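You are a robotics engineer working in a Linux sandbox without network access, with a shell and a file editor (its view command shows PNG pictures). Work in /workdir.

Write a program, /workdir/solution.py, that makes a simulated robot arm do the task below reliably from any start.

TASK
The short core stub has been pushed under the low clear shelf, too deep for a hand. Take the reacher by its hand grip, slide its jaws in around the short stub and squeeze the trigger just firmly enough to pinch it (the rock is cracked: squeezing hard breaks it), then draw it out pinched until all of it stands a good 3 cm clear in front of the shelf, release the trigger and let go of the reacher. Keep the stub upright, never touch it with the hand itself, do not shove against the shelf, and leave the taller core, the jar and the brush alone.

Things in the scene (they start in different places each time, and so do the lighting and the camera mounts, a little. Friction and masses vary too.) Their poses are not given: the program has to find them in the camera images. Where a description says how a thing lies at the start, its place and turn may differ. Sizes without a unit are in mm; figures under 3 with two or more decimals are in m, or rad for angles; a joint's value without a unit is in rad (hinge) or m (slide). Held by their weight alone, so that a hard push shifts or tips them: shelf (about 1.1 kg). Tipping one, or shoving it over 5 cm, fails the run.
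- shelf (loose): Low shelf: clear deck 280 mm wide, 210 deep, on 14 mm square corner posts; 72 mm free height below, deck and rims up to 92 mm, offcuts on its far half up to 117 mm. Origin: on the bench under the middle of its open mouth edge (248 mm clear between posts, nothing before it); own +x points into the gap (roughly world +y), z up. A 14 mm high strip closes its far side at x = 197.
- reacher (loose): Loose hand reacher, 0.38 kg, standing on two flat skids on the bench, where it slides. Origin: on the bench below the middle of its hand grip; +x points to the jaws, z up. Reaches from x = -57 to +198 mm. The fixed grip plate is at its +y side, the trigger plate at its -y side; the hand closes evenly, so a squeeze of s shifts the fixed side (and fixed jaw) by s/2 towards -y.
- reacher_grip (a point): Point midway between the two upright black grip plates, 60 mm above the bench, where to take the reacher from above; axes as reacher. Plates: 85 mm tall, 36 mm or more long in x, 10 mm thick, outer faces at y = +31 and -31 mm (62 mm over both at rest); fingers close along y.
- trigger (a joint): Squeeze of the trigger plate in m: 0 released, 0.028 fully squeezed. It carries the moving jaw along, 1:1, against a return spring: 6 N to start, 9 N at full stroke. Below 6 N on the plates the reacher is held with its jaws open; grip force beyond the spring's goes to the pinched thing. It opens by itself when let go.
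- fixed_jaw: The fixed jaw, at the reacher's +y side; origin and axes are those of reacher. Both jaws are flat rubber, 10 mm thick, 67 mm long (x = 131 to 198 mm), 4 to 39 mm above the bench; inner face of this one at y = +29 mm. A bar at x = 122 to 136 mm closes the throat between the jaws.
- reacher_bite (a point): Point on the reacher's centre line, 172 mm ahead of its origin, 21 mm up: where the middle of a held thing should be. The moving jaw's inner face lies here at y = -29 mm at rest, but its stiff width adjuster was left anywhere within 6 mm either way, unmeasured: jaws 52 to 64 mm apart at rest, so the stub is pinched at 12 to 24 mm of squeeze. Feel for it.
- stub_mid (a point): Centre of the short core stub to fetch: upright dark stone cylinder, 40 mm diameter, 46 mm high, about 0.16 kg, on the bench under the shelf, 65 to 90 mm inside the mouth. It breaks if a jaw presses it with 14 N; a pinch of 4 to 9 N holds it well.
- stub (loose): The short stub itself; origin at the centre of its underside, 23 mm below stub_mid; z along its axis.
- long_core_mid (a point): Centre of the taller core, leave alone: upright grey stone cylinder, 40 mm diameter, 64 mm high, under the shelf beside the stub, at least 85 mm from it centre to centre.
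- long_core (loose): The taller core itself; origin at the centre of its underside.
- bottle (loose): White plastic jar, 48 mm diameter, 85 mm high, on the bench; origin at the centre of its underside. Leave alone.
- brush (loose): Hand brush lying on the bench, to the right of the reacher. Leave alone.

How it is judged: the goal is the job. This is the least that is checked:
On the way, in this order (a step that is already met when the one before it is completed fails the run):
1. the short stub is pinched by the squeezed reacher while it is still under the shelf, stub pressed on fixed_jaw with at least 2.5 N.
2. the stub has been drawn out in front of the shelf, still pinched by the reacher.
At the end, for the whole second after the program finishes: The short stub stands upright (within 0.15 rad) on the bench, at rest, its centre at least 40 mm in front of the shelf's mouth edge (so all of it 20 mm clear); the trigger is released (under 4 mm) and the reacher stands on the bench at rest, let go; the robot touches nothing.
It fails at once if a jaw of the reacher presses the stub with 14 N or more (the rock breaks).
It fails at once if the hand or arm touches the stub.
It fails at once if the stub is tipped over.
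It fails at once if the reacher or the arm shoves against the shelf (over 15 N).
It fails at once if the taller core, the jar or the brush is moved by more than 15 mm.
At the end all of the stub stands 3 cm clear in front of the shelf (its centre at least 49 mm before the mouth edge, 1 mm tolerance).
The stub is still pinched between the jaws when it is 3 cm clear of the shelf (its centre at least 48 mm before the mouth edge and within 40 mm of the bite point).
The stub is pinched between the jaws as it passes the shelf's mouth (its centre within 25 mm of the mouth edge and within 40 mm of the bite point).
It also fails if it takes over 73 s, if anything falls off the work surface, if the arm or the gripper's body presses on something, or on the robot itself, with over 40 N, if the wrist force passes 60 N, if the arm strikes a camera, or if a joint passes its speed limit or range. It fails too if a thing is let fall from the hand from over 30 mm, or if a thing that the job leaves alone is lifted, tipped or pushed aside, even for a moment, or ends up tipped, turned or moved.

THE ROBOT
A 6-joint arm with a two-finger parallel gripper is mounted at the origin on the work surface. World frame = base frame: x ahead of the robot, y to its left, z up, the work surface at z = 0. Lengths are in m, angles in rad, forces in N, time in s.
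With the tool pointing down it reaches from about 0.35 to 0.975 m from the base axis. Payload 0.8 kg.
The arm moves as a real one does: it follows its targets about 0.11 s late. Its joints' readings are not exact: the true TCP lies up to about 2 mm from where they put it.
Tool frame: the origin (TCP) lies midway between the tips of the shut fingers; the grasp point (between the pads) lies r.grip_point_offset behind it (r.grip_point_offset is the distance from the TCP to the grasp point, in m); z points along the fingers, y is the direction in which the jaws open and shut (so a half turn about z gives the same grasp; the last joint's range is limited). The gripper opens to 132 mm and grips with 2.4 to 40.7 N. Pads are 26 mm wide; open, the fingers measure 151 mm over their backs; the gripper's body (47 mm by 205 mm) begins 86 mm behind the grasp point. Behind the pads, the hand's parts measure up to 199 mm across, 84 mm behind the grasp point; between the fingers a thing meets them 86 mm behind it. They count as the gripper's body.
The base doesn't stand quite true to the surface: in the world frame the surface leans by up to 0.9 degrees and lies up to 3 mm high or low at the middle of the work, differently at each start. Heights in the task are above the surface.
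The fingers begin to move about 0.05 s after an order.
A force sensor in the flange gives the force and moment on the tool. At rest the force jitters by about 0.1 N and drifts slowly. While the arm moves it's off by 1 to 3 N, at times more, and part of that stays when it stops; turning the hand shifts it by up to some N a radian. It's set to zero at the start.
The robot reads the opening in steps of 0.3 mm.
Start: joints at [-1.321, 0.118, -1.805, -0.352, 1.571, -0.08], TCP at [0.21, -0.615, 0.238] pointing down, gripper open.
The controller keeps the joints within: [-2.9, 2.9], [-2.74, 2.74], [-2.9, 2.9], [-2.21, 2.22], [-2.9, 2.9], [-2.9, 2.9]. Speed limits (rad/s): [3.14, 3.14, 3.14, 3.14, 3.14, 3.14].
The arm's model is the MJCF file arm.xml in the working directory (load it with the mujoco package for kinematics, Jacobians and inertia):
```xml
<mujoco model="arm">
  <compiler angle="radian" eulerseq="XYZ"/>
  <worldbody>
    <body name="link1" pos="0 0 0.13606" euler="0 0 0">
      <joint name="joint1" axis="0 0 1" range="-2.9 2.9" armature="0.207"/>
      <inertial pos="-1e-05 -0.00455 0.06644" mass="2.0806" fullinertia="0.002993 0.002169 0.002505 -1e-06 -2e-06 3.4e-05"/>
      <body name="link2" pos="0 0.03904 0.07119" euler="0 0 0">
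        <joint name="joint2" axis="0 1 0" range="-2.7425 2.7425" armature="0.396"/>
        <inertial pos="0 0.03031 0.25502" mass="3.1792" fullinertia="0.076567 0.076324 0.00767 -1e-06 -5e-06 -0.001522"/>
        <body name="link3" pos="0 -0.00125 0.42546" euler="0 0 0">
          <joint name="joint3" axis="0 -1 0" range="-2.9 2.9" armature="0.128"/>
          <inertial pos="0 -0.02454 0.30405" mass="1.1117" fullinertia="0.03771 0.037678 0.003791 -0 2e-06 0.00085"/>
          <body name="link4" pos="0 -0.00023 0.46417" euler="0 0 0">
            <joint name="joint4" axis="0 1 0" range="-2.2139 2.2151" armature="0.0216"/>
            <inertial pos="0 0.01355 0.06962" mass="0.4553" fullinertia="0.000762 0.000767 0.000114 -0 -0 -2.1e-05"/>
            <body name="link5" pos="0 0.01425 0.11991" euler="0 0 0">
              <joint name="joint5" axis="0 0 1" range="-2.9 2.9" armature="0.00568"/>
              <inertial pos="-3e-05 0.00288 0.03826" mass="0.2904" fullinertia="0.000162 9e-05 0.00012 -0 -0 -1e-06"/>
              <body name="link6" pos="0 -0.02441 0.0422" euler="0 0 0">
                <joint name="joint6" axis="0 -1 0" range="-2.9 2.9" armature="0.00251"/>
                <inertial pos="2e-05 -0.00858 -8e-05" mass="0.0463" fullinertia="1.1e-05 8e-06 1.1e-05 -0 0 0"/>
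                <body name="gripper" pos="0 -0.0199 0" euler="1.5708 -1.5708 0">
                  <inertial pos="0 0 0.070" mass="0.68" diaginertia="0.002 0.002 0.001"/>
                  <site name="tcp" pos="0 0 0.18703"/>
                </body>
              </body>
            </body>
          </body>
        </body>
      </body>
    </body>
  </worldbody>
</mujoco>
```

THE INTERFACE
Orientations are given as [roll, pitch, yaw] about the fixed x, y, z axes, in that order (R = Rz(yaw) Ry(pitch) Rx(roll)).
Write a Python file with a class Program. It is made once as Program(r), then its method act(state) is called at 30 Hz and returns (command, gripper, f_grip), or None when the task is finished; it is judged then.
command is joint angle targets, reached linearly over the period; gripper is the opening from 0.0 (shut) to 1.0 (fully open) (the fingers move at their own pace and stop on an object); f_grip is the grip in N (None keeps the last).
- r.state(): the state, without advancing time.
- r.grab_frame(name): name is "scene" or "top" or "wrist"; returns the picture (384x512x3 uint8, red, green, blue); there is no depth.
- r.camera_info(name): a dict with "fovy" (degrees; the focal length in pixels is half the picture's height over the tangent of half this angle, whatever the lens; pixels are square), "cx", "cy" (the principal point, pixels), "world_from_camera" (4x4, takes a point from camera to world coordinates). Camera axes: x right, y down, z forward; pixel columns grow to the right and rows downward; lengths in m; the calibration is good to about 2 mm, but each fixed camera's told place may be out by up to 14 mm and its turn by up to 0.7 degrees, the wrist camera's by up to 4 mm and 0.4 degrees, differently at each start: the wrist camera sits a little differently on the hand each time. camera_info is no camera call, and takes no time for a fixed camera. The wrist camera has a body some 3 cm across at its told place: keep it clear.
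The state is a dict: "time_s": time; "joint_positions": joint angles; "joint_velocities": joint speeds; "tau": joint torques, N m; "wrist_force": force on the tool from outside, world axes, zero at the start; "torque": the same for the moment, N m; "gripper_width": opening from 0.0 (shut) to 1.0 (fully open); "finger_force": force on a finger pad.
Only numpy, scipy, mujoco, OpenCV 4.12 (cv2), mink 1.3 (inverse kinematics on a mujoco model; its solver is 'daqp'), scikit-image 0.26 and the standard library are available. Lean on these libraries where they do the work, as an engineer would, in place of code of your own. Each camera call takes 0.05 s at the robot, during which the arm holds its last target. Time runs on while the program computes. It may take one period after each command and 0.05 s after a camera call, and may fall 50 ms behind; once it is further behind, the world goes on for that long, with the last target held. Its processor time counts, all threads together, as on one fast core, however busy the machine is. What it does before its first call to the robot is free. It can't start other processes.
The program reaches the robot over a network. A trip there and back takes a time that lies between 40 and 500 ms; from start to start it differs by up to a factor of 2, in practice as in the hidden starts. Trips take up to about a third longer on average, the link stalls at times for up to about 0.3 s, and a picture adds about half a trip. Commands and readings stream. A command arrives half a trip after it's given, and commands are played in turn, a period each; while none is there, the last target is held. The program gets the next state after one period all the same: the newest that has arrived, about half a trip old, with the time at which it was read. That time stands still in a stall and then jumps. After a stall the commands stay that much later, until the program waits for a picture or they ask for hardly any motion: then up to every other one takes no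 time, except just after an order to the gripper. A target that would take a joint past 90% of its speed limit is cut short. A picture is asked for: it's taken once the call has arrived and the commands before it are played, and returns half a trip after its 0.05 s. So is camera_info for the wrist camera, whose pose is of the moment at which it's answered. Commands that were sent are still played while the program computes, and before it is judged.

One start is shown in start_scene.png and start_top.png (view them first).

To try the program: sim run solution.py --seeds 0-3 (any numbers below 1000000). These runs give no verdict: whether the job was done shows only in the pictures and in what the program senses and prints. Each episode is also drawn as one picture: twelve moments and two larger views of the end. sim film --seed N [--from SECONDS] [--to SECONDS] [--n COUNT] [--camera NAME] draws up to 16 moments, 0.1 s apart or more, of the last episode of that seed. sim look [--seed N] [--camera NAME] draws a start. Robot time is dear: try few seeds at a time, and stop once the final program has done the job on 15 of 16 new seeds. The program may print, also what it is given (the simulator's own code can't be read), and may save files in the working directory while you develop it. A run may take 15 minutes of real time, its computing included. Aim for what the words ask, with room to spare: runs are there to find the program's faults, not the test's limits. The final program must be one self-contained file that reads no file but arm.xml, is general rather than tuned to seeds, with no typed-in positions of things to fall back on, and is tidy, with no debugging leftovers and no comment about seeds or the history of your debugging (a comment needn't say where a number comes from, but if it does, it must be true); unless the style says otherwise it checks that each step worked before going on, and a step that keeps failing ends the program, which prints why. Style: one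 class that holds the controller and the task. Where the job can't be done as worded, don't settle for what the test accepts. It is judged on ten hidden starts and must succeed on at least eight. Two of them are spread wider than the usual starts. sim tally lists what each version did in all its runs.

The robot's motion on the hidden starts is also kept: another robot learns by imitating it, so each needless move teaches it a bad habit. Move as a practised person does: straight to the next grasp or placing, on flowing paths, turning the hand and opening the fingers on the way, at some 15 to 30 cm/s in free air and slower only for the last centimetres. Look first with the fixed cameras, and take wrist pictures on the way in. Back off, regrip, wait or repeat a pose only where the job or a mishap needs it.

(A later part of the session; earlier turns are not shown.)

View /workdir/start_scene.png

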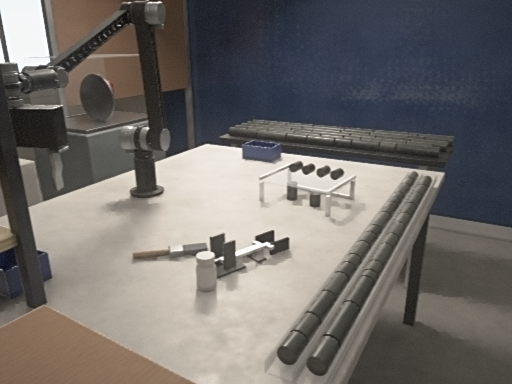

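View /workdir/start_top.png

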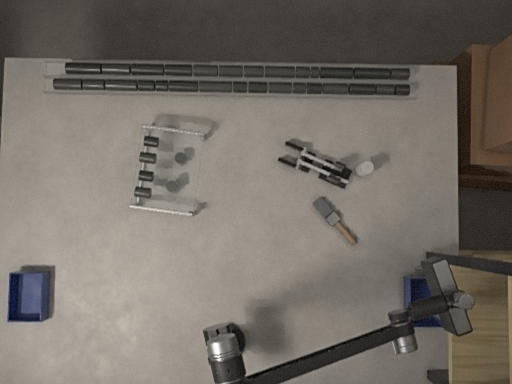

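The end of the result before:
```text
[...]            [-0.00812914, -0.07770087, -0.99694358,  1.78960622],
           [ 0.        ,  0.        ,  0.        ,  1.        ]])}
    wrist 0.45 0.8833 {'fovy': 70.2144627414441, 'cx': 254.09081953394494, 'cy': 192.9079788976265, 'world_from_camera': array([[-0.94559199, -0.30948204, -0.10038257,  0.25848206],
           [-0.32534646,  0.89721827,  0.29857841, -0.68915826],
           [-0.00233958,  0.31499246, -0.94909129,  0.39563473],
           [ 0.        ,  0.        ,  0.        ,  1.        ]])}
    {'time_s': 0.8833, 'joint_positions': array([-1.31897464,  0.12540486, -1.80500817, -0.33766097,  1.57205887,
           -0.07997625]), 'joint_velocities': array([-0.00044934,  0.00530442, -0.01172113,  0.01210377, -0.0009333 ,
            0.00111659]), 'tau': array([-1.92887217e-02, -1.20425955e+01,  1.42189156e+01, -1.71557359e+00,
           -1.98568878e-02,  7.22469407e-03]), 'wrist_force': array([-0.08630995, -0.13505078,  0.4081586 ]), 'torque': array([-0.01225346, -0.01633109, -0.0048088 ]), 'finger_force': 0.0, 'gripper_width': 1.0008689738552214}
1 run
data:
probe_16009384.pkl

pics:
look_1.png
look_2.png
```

```bash
cd /workdir; cat > dev/v.py <<'E'
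import pickle,glob,cv2,numpy as np,mujoco
np.set_printoptions(precision=4,suppress=True)
d=pickle.load(open(glob.glob('data/probe*')[0],'rb'))
m=mujoco.MjModel.from_xml_path('arm.xml');D=mujoco.MjData(m);D.qpos[:]=d['state']['joint_positions'];mujoco.mj_kinematics(m,D)
T=np.eye(4);T[:3,:3]=D.site_xmat[0].reshape(3,3);T[:3,3]=D.site_xpos[0];print(T);print(np.linalg.inv(T)@d['wrist'][1]['world_from_camera'])
a=cv2.resize(d['top'][0][90:260,110:400],None,fx=5,fy=5,interpolation=cv2.INTER_CUBIC)
cv2.imwrite('pics/a.png',a[...,::-1])
a=cv2.resize(d['scene'][0][130:310,110:400],None,fx=5,fy=5,interpolation=cv2.INTER_CUBIC)
cv2.imwrite('pics/b.png',a[...,::-1])
cv2.imwrite('pics/c.png',cv2.resize(d['wrist'][0][...,::-1],None,fx=2,fy=2))
E
python dev/v.py
```

View /workdir/pics/a.png

View /workdir/pics/b.png

View /workdir/pics/c.png

```text
[[ 0.3257 -0.9455 -0.0042  0.2111]
 [-0.9452 -0.3257  0.0216 -0.6114]
 [-0.0218 -0.003  -0.9998  0.2312]
 [ 0.      0.      0.      1.    ]]
[[-0.0004 -0.9557 -0.2942  0.0854]
 [ 1.     -0.0006  0.0005 -0.02  ]
 [-0.0007 -0.2942  0.9557 -0.1663]
 [ 0.      0.      0.      1.    ]]
```

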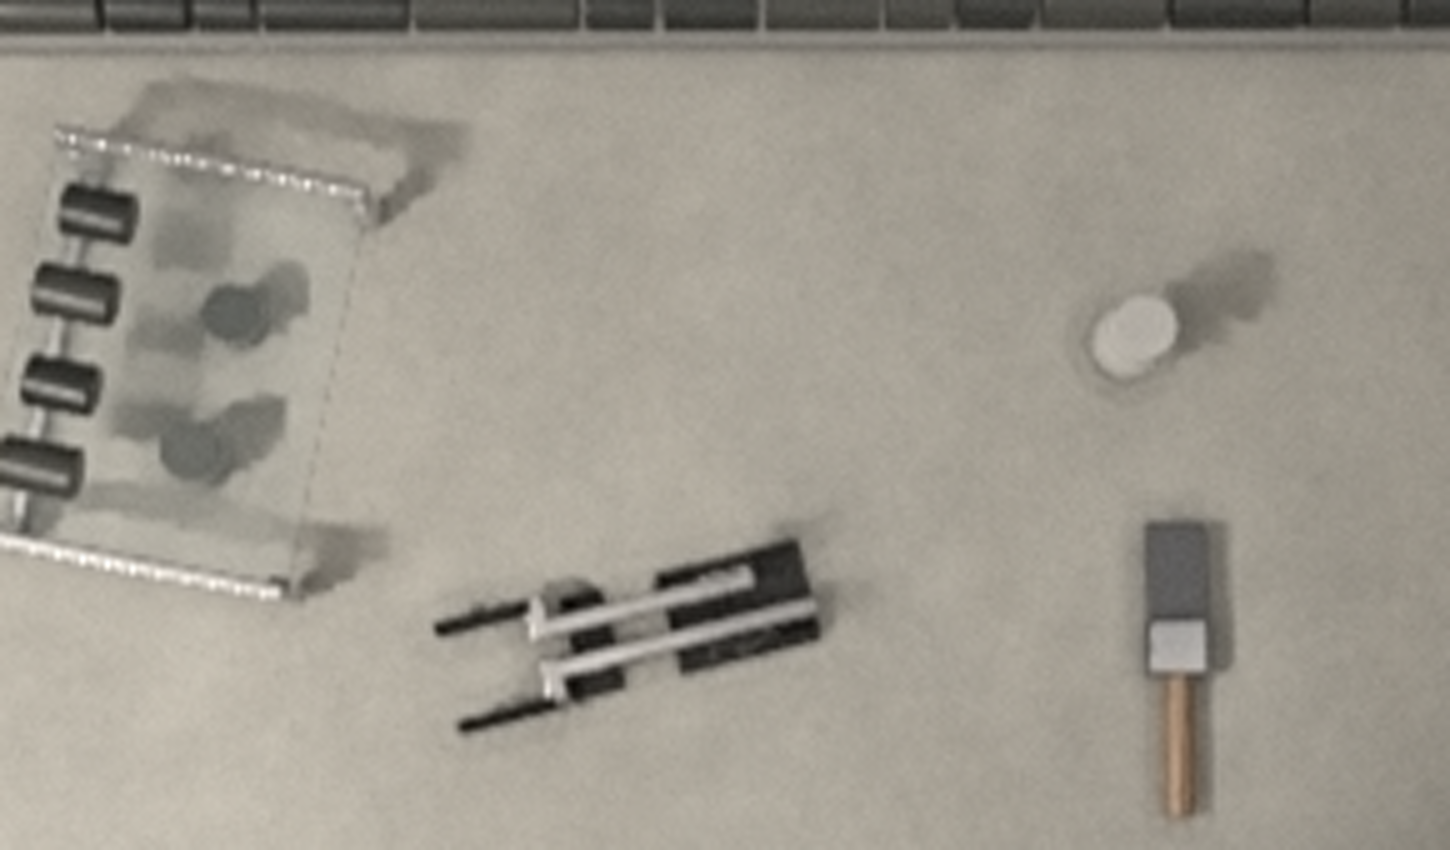

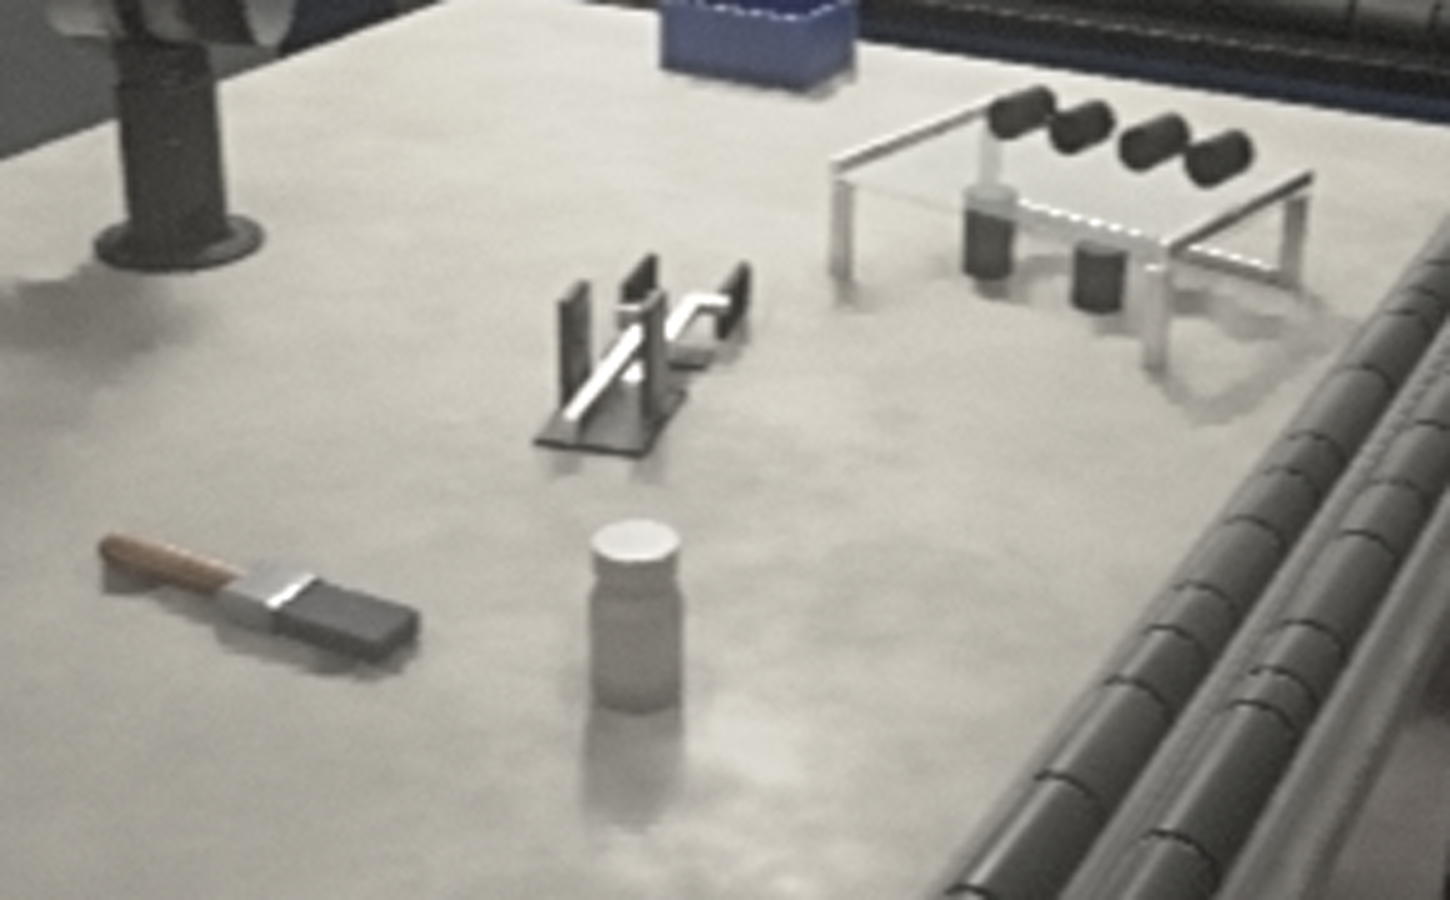

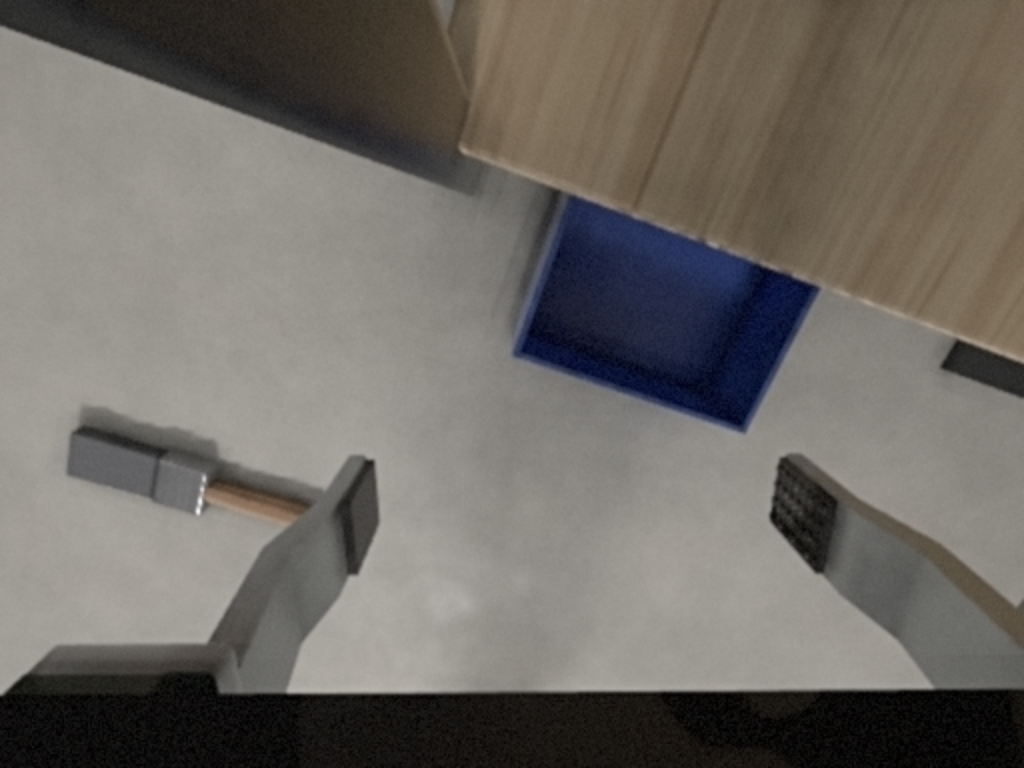

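```bash
cd /workdir; mkdir -p looks; time (for s in $(seq 1 24); do for c in top scene; do p=$(sim look --seed $s --camera $c | cut -d' ' -f2); mv $p looks/${c}_$s.png; done; done); sim tally; python - <<'E'
import cv2,numpy as np
I=[cv2.imread(f'looks/top_{s}.png') for s in range(1,25)];print(I[0].shape)
I=[i[60:300,80:440] for i in I]
cv2.imwrite('pics/a.png',np.vstack([np.hstack(I[k*4:k*4+4]) for k in range(6)]))
E
```

View /workdir/pics/a.png

```text
version 1, dev/probe.py: 1 runs, on seeds 0; peak wrist force 1 N, highest fall 0 mm, largest shift of a thing to be left alone 0 mm
The program as it stands hasn't run.
(384, 512, 3)

real	2m8.021s
user	0m1.992s
sys	0m1.155s
```

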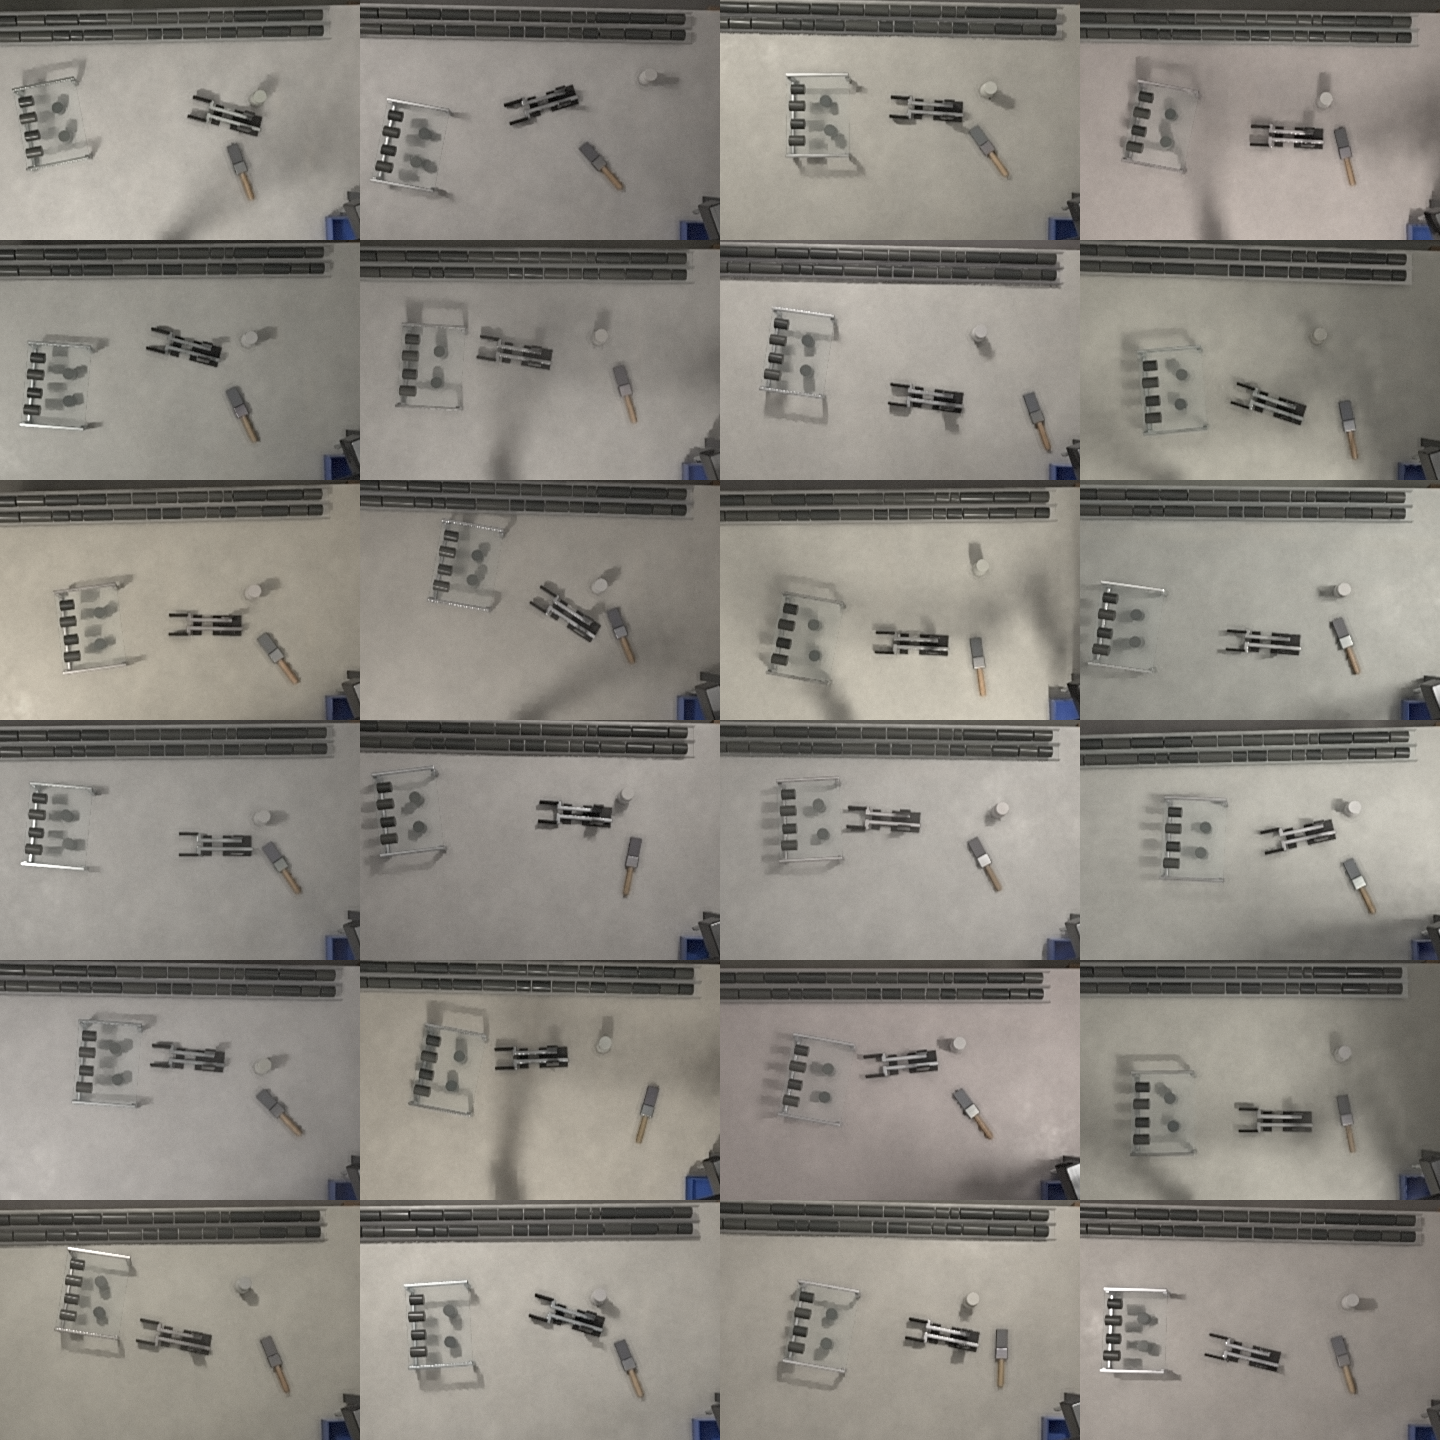

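```bash
cd /workdir; cat > dev/survey.py <<'E'
import numpy as np, pickle, time, mujoco, mink
from scipy.spatial.transform import Rotation as Rot
def toolR(yaw,lean):
    return Rot.from_euler('z',yaw).as_matrix()@Rot.from_euler('y',-lean).as_matrix()@np.diag([1.,-1,-1])
def back(ci,uv,z):
    f=192/np.tan(np.radians(ci['fovy'])/2);T=ci['world_from_camera']
    d=T[:3,:3]@[(uv[0]-ci['cx'])/f,(uv[1]-ci['cy'])/f,1];return T[:3,3]+d*(z-T[2,3])/d[2]
class Program:
    def __init__(s,r):
        s.r=r; s.m=mujoco.MjModel.from_xml_path('arm.xml'); s.c=mink.Configuration(s.m)
        s.t=mink.FrameTask('tcp','site',1,1); s.st=r.state(); s.c.update(s.st['joint_positions']); s.g=s.run(); s.log=[]; s.pics=[]; s.w=1.
    def ik(s,p,R):
        s.t.set_target(mink.SE3.from_rotation_and_translation(mink.SO3.from_matrix(R),p))
        for _ in range(3): s.c.integrate_inplace(mink.solve_ik(s.c,[s.t],1,'daqp',1e-8),1)
        return s.c.q.copy()
    def go(s,a,b,T):
        n=int(T*30)
        for k in range(1,n+1):
            u=k/n;u=u**3*(10-15*u+6*u*u);x=a+(b-a)*u
            yield s.ik(x[:3],toolR(*x[3:]))
    def run(s):
        ci=s.r.camera_info('top')
        a=back(ci,(271.6,207.6),0.005);b=back(ci,(199,225.2),.039);yaw=np.arctan2(*(b-a)[1::-1]);e=np.array([np.cos(yaw),np.sin(yaw),0]);n=np.array([-e[1],e[0],0]);o=a+.057*e;o[2]=0
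        stub=back(ci,(156.8,152.6),.046);stub[2]=0
        print(o,yaw,stub)
        T=s.c.get_transform_frame_to_world('tcp','site').as_matrix()
        x=np.array([*T[:3,3],np.arctan2(T[1,0],T[0,0]),0]);Z=np.array([0,0,1.])
        L=np.radians(35)
        for p,y,l,d,w in [(x[:3]+[.03,.15,.03],x[3]+.2,0,1.2,1),(o+.2*Z,yaw,L,3,.62),(o+.13*Z,yaw,L,1,.62),(o+.13*Z+.07*e,yaw,0,1.5,.62),(o+.13*Z+.07*e+.1*n,yaw-1.2,.4,2,.62),(o+.13*Z+.07*e-.1*n,yaw+.8,.4,2.5,.62),(stub+[0,-.22,.14],1.45,L,2,.62),(stub+[-.06,-.1,.2],1.45,.3,1.5,.62)]:
            x2=np.array([*p,y,l]);s.w=w
            yield from s.go(x,x2,d);x=x2
            for _ in range(12): yield s.c.q.copy()
            im=s.r.grab_frame('wrist');c=s.r.camera_info('wrist');s.pics.append((im,c,s.r.state(),s.c.q.copy()))
        pickle.dump((s.pics,s.log),open('data/survey.pkl','wb'))
    def act(s,st):
        s.st=st;q=next(s.g,None)
        s.log.append((st,q))
        return None if q is None else (q,s.w,5.)
E
sim run dev/survey.py --seeds 0; python - <<'E'
import pickle,cv2,numpy as np,mujoco
np.set_printoptions(precision=4,suppress=True,linewidth=160)
P,L=pickle.load(open('data/survey.pkl','rb'))
m=mujoco.MjModel.from_xml_path('arm.xml');D=mujoco.MjData(m)
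def fk(q):
    D.qpos[:]=q;mujoco.mj_kinematics(m,D);T=np.eye(4);T[:3,:3]=D.site_xmat[0].reshape(3,3);T[:3,3]=D.site_xpos[0];return T
for im,c,st,q in P:
    T=fk(st['joint_positions']);X=np.linalg.inv(T)@c['world_from_camera']
    print(st['time_s'],X[:3,3],X[:3,2],X[:3,0],'err',(T-fk(q))[:3,3],st['joint_positions']-q,st['wrist_force'],q)
I=[p[0][...,::-1] for p in P]+[P[0][0]*0]
cv2.imwrite('pics/a.png',np.vstack([np.hstack(I[k*3:k*3+3]) for k in range(3)]))
E
```

View /workdir/pics/a.png

```text
seed 0: ran (22.57 s)
  peaks (forces smoothed over 0.04 s; joint_speed as a share of its limit): {'wrist_N': 1.63, 'joint_speed': 0.49}
  printed:
    [ 0.46513504 -0.10285091  0.        ] 1.800344650006587 [0.66746813 0.22786203 0.        ]
seed 0 drawn, picture: /workdir/pics/film_2_0.png
1 run
1.95 [ 0.0854 -0.02   -0.1662] [-0.2944  0.0005  0.9557] [-0.0004  1.     -0.0007] err [0.0007 0.0003 0.    ] [ 0.0012 -0.      0.     -0.0001  0.0004 -0.0006] [-0.9577  0.4323 -0.2544] [-1.1889 -0.2126 -2.07   -0.2866  1.5708 -0.1499]
5.7583 [ 0.0854 -0.02   -0.1662] [-0.2944  0.0005  0.9557] [-0.0004  1.     -0.0007] err [-0.0001 -0.0001 -0.0001] [-0.0002  0.     -0.     -0.0001 -0.0003 -0.0005] [ -4.029  -12.7979  -3.7708] [-0.533  -0.0771 -2.026   0.0724  1.9985 -2.4328]
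7.5667 [ 0.0854 -0.02   -0.1662] [-0.2944  0.0005  0.9557] [-0.0004  1.     -0.0007] err [0.0002 0.0002 0.0001] [ 0.0004 -0.0001  0.0001 -0.0002  0.0004 -0.    ] [ -3.7745 -12.4563  -3.3408] [-0.533   0.0068 -2.114  -0.0995  1.9985 -2.4328]
9.9083 [ 0.0854 -0.02   -0.1662] [-0.2944  0.0005  0.9557] [-0.0004  1.     -0.0007] err [0.0001 0.0001 0.0001] [ 0.     -0.      0.0001  0.0001  0.0004  0.0002] [ -3.5743 -14.347   -0.2035] [-0.1923 -0.2356 -2.4    -0.5935  1.5708 -1.9927]
12.7333 [ 0.0854 -0.02   -0.1662] [-0.2944  0.0005  0.9557] [-0.0004  1.     -0.0007] err [-0.     -0.0001  0.0001] [-0.     -0.0004  0.      0.     -0.0003  0.0005] [-8.0298 -7.1461 -2.7591] [-0.547  -0.7136 -2.7625 -0.6502  1.9337 -1.1157]
16.0667 [ 0.0854 -0.02   -0.1662] [-0.2944  0.0005  0.9557] [-0.0004  1.     -0.0007] err [-0.      0.0001 -0.0001] [ 0.0001  0.0002 -0.     -0.0001  0.0001 -0.0006] [  1.3998 -13.2419  -3.0611] [-0.1761  0.1592 -1.917  -0.1292  1.7103 -2.803 ]
18.8917 [ 0.0854 -0.02   -0.1662] [-0.2944  0.0005  0.9557] [-0.0004  1.     -0.0007] err [ 0.     -0.0002 -0.0001] [-0.0002  0.0001  0.0001  0.0001 -0.0003  0.0006] [ -5.3129 -11.4035  -3.2536] [-0.2661  0.2899 -1.8993 -0.5174  2.1743 -1.7476]
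21.2083 [ 0.0854 -0.02   -0.1662] [-0.2944  0.0005  0.9557] [-0.0004  1.     -0.0007] err [-0.0002  0.0002 -0.0003] [ 0.0003  0.0003 -0.0003  0.0001 -0.      0.0001] [ -5.5814 -12.4376  -2.0346] [ 0.0136  0.0658 -1.9927 -0.5291  1.868  -1.4301]
```

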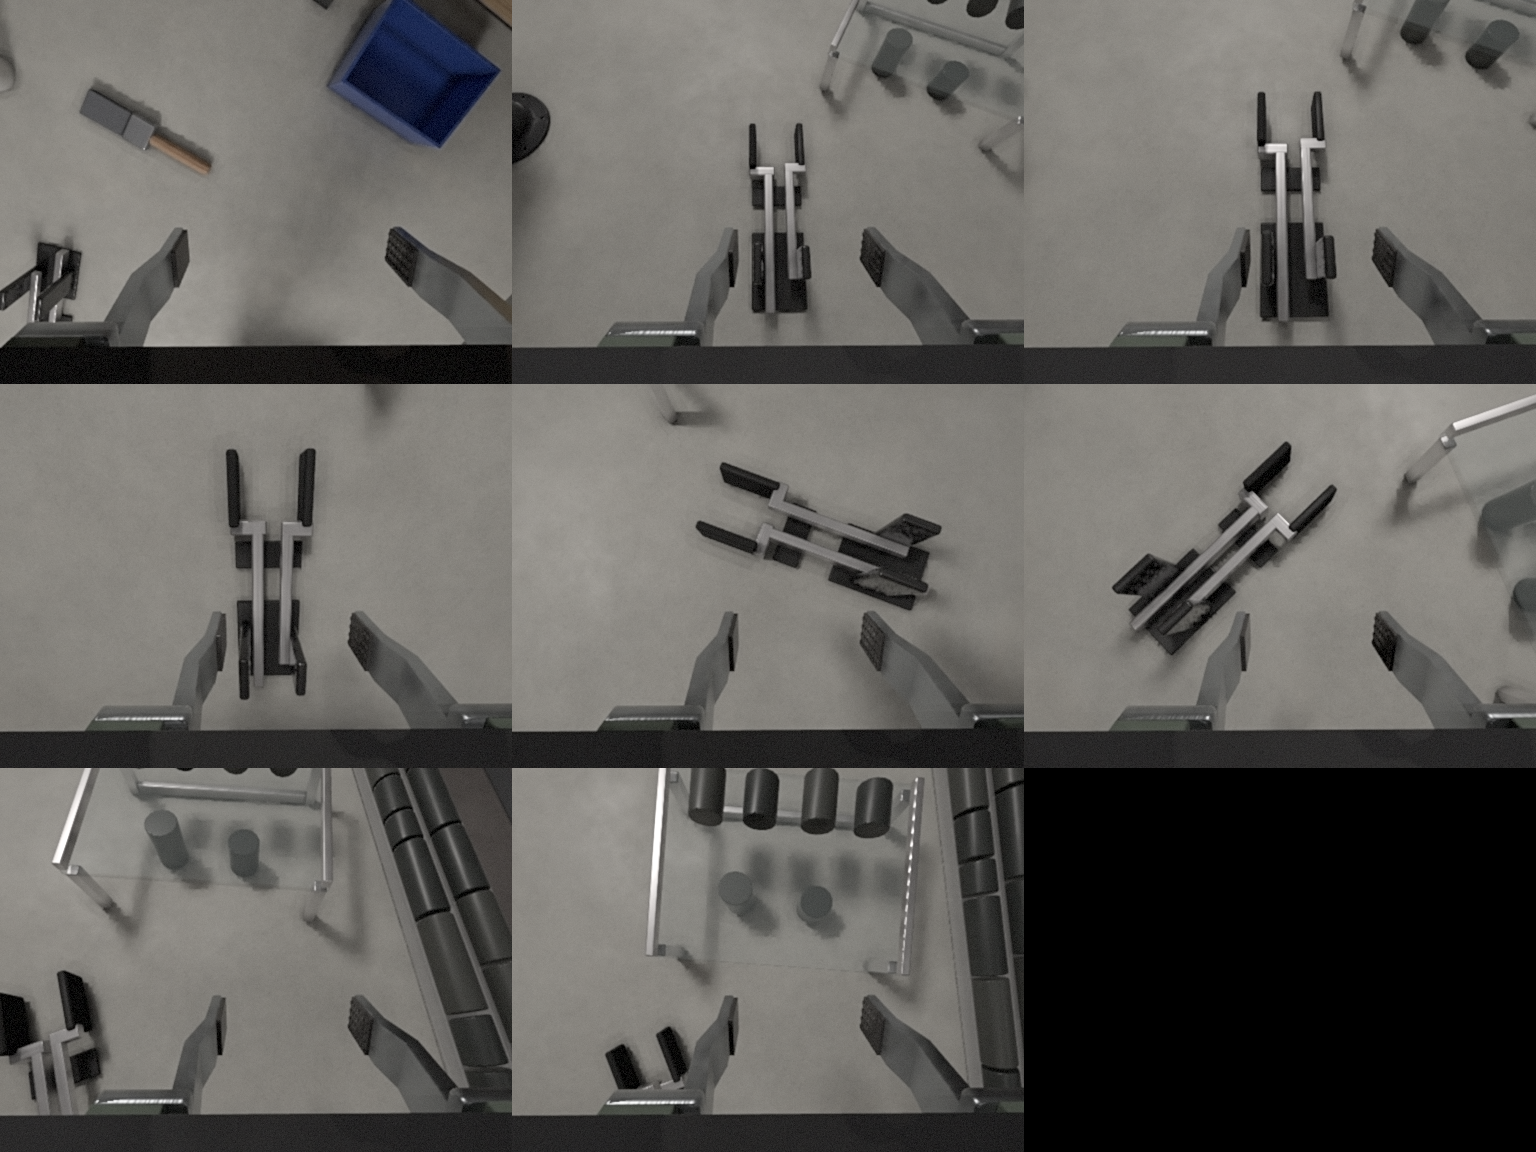

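```bash
cd /workdir; python - <<'E'
import pickle,cv2,numpy as np
P,L=pickle.load(open('data/survey.pkl','rb'))
def z(i,x0,y0,x1,y1,k):
    a=P[i][0][y0:y1,x0:x1,::-1].astype(np.float32)/255
    return (np.clip(cv2.resize(a,None,fx=k,fy=k,interpolation=cv2.INTER_CUBIC),0,1)**.6*255).astype(np.uint8)
cv2.imwrite('pics/a.png',z(4,170,65,440,235,5))
cv2.imwrite('pics/b.png',z(5,80,50,330,280,5))
cv2.imwrite('pics/c.png',np.hstack([z(3,210,55,330,325,4),z(2,210,70,330,340,4)]))
cv2.imwrite('pics/d.png',np.vstack([z(6,40,0,360,160,4),z(7,120,0,440,215,4)]))
E
```

View /workdir/pics/a.png

View /workdir/pics/b.png

View /workdir/pics/c.png

View /workdir/pics/d.png

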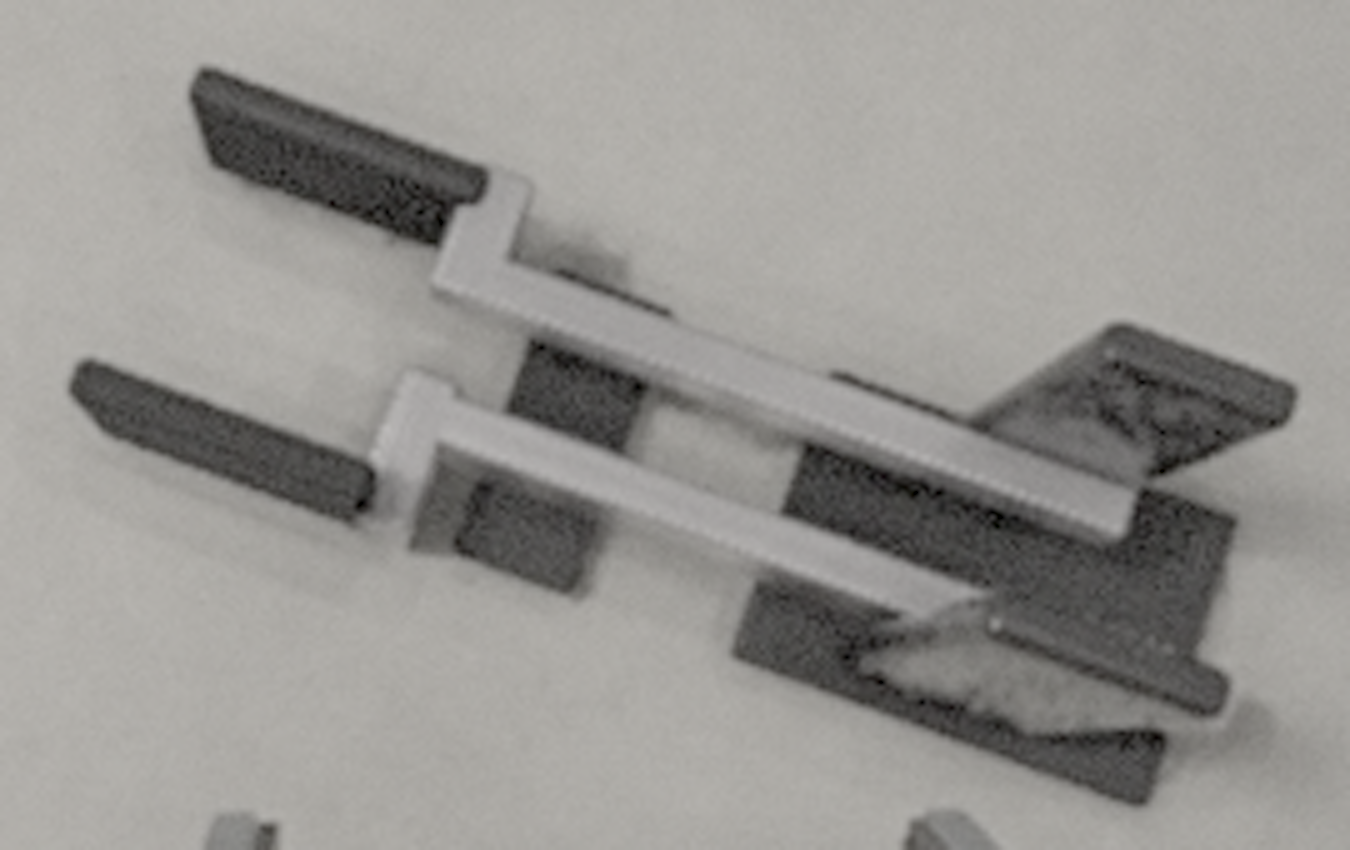

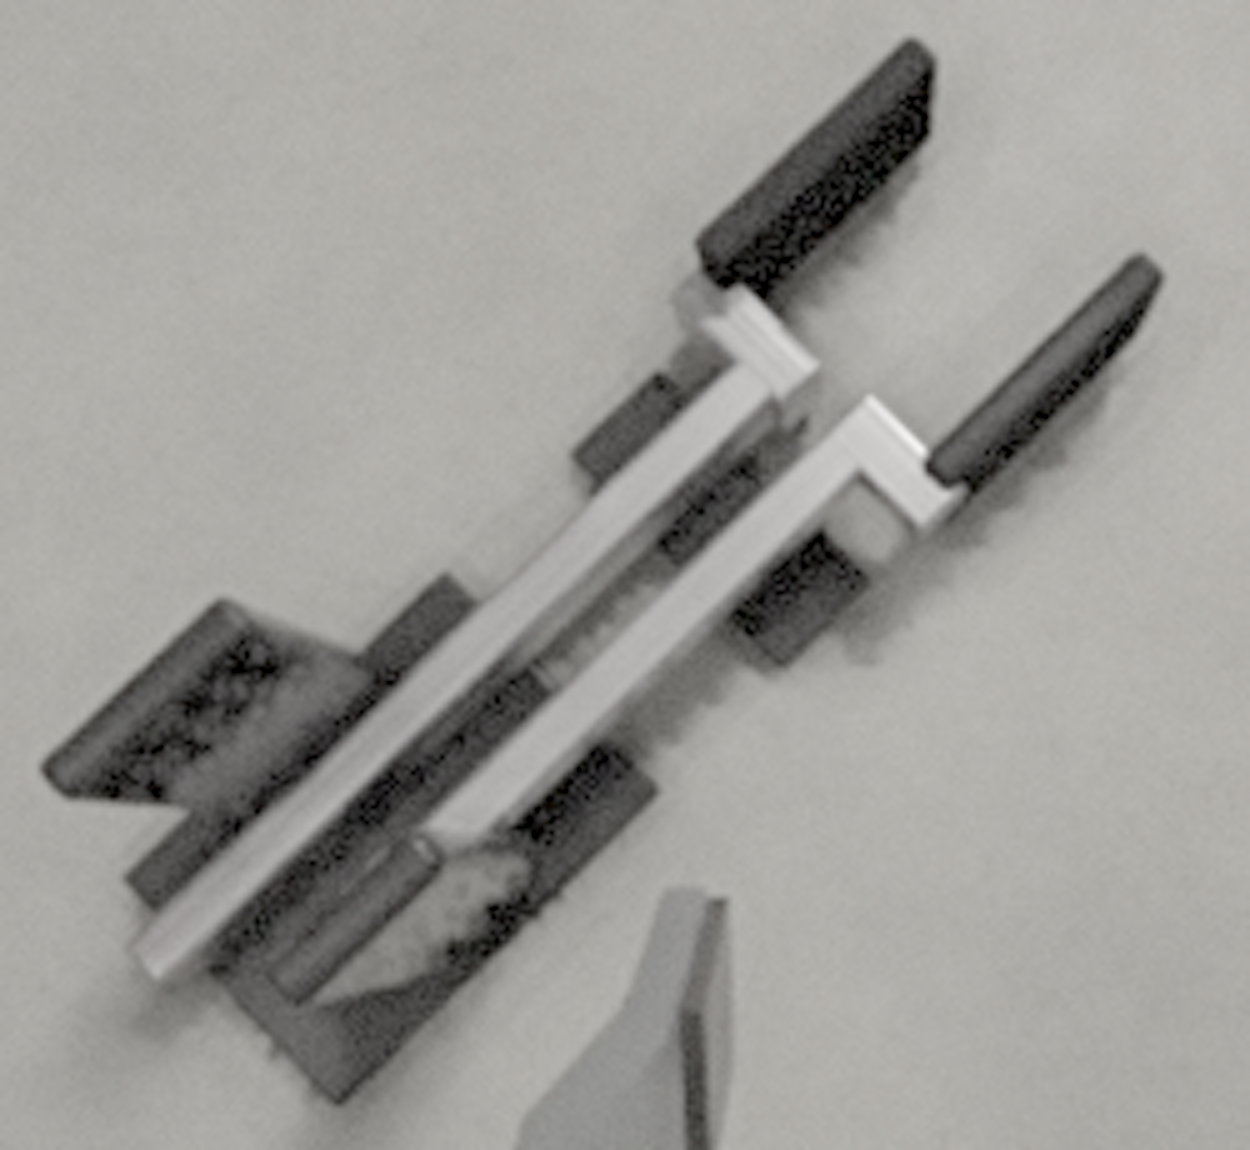

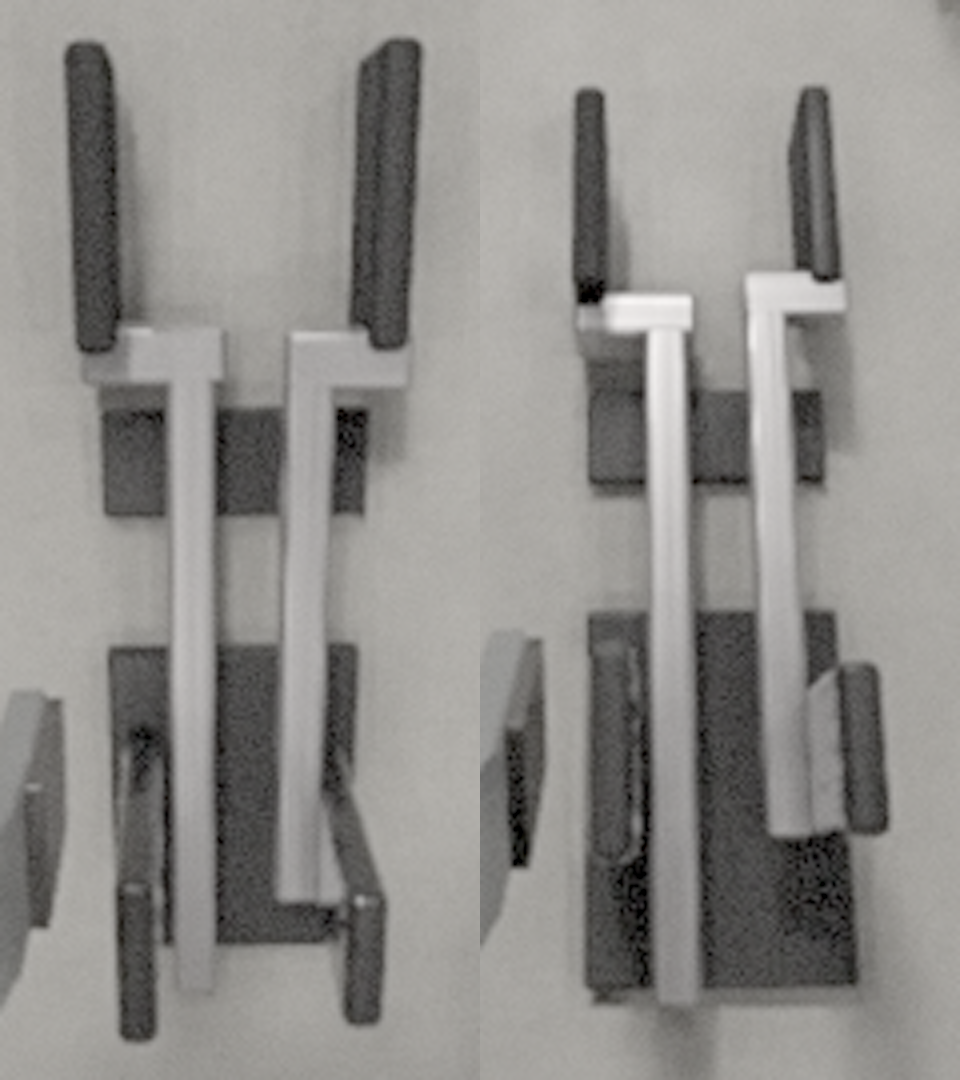

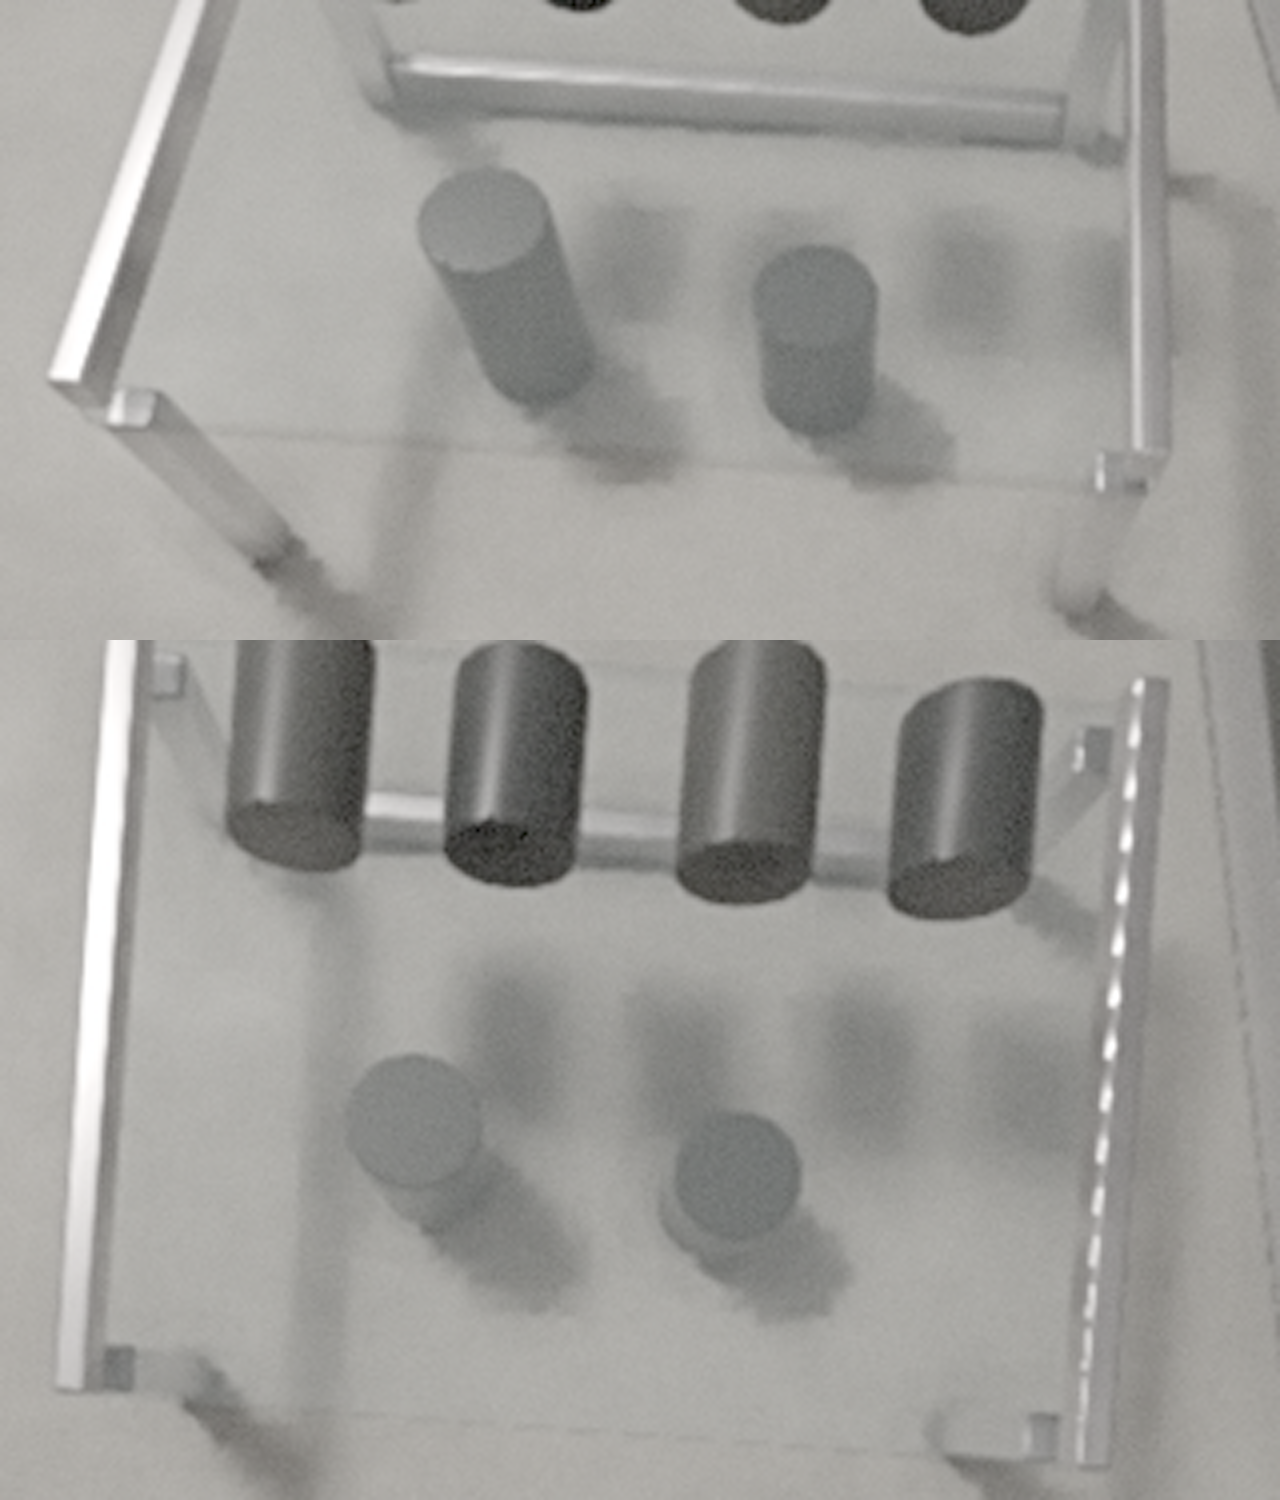

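```bash
cd /workdir; cat > dev/tri.py <<'E'
import pickle,cv2,numpy as np
from scipy.optimize import least_squares
from scipy.spatial.transform import Rotation as Rot
np.set_printoptions(precision=1,suppress=True,linewidth=160)
P,L=pickle.load(open('data/survey.pkl','rb'))
V={'a':(4,170,65,5,0,0),'b':(5,80,50,5,0,0),'c':(3,210,55,4,0,0),'d':(2,210,70,4,480,0),'e':(6,40,0,4,0,0),'f':(7,120,0,4,0,640)}
O=dict(
rsFL=dict(a=(735,655),b=(447,575),c=(110,648),d=(588,612)),rsFR=dict(b=(657,792),c=(357,645),d=(835,612)),
rsRL=dict(a=(1145,803),b=(125,880),d=(585,988)),rsRR=dict(a=(1237,518),b=(340,1103),d=(857,985)),
fsRL=dict(a=(578,595),b=(572,457),c=(105,515),d=(590,487)),fsRR=dict(b=(780,668),c=(363,515),d=(825,483)),fsFL=dict(a=(457,548),b=(660,372),c=(103,410),d=(590,390)),
fj=dict(a=(78,372),b=(923,48),c=(86,42),d=(590,88)),mj=dict(a=(198,80),b=(1153,263),c=(403,38),d=(815,87)),fjr=dict(a=(368,480),b=(706,255),c=(96,352)),
fc=dict(a=(408,370),b=(820,365),c=(224,328),d=(692,295)),mc=dict(a=(432,283),b=(872,397),c=(290,333),d=(747,272)),mco=dict(a=(533,182),b=(925,528),c=(408,385),d=(846,305)),
mb=dict(a=(1130,512),c=(298,902),d=(790,836)),fb=dict(b=(143,963),c=(195,993),d=(678,1003)),
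fpF=dict(a=(988,615),b=(232,608),c=(135,882),d=(612,640)),fpR=dict(a=(1225,695),b=(50,778),c=(139,1040),d=(616,862)),
tF=dict(a=(1108,335),b=(432,848),c=(363,895),d=(858,662)),tR=dict(a=(1293,405),b=(282,990),c=(363,1024),d=(868,833)),
rimL=dict(e=(63,378),f=(72,1388)),rimR=dict(e=(1143,453),f=(1093,1465)),postL=dict(e=(133,408),f=(120,1368)),postR=dict(e=(1122,470),f=(1043,1437)),
stub=dict(e=(815,296),f=(738,1176)),core=dict(e=(484,219),f=(414,1121)))
K=list(O)
def cam(v,x):
    c=P[V[v][0]][1];D=np.eye(4);D[:3,:3]=Rot.from_rotvec(x[3:6]).as_matrix();D[:3,3]=x[:3];return c,c['world_from_camera']@D,192/np.tan(np.radians(c['fovy'])/2)
def pix(v,uv):
    i,x0,y0,k,ox,oy=V[v];return np.array([x0+(uv[0]-ox)/k-.5,y0+(uv[1]-oy)/k-.5])
def res(x):
    r=[x[:3]/.003,x[3:6]/.005,[x[6]/1]]
    for j,k in enumerate(K):
        for v,uv in O[k].items():
            c,T,f=cam(v,x);p=T[:3,:3].T@(x[7+3*j:10+3*j]-T[:3,3]);n=p[:2]/p[2];n=n*(1+x[6]*n@n)
            r.append(n*f+[c['cx'],c['cy']]-pix(v,uv))
    return np.concatenate(r)
s=least_squares(res,np.r_[np.zeros(7),np.tile([.5,0,0.02],len(K))],loss='soft_l1');print(s.x[:7]*1000,np.std(s.fun))
X=dict(zip(K,s.x[7:].reshape(-1,3)*1000))
e=(X['rsFL']+X['rsFR']+X['fsRL']+X['fsRR'])/4-(X['rsRL']+X['rsRR'])/2;e[2]=0;e/=np.linalg.norm(e);R=np.c_[e,[-e[1],e[0],0],[0,0,1]]
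o=X['fj']-R@[198,34,39];print(o,np.arctan2(e[1],e[0])*1000)
for k in K[:-6]: print(k,R.T@(X[k]-o))
n=X['rimL']-X['rimR'];n[2]=0;n/=np.linalg.norm(n);R=np.c_[[n[1],-n[0],0],n,[0,0,1]];o=(X['rimL']+X['rimR'])/2-[0,0,92];print(o,np.arctan2(-n[0],n[1])*1000)
for k in K[-6:]: print(k,R.T@(X[k]-o),X[k])
def bp(v,uv,z):
    c,T,f=cam(v,s.x);n=(pix(v,uv)-[c['cx'],c['cy']])/f;m=n
    for _ in range(5): m=n/(1+s.x[6]*m@m)
    d=T[:3,:3]@[*m,1];return R.T@((T[:3,3]+d*((z+o[2])/1000-T[2,3])/d[2])*1000-o)
for uv,z in [((1150,680),92),((295,835),97),((510,853),97),((745,872),97),((960,888),97),((520,642),117),((990,678),117),((167,675),74),((1095,748),74),((620,1425),74),((56,1388),92),((86,1388),92)]: print(uv,bp('f',uv,z))
E
python dev/tri.py
```

```text
[-2.1 -1.5 -0.7  0.9  1.2 -0.9 17.6] 0.4370900855617987
[ 461.9 -108.9    2.8] 1814.098892691698
rsFL [45.6 35.8  4. ]
rsFR [ 45.1 -34.7   3.3]
rsRL [-52.9  35.8   3.1]
rsRR [-53.  -34.5   2.3]
fsRL [84.4 35.7  3.2]
fsRR [ 84.2 -34.4   4.9]
fsFL [113.8  35.3   5.8]
fj [198.  34.  39.]
mj [197.9 -33.4  39. ]
fjr [133.4  34.   39.3]
fc [136.6   4.6  23.7]
mc [136.7 -10.9  36.1]
mco [124.5 -38.4  37.8]
mb [-16.2 -15.3  35.7]
fb [-54.1  12.6  24.6]
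fpF [22.5 26.8 84.6]
fpR [-20.4  26.4  82.8]
tF [ 17.8 -25.6  83.3]
tR [-16.2 -25.5  82.8]
[600.5 160.1   3.6] 1374.0359313811582
rimL [ -0.  134.2  92. ] [468.9 186.3  95.6]
rimR [  -0.  -134.2   92. ] [732.1 133.9  95.6]
postL [  6.1 130.1  72.9] [474.1 191.5  76.5]
postR [   7.3 -131.8   72.5] [731.1 141.5  76.1]
stub [ 79.8 -44.1  46.8] [659.3 229.7  50.4]
core [84.4 53.7 64. ] [564.4 253.4  67.6]
(1150, 680) [ 206.1 -133.5   92. ]
(295, 835) [146.9  85.5  97. ]
(510, 853) [146.7  29.7  97. ]
(745, 872) [146.5 -31.3  97. ]
(960, 888) [146.4 -86.9  97. ]
(520, 642) [186.7  29.9 117. ]
(990, 678) [186.4 -83.  117. ]
(167, 675) [199.7 130.1  74. ]
(1095, 748) [ 199.2 -129.    74. ]
(620, 1425) [  1.2 -11.8  74. ]
(56, 1388) [ -0.4 138.4  92. ]
(86, 1388) [  0.2 130.6  92. ]
```

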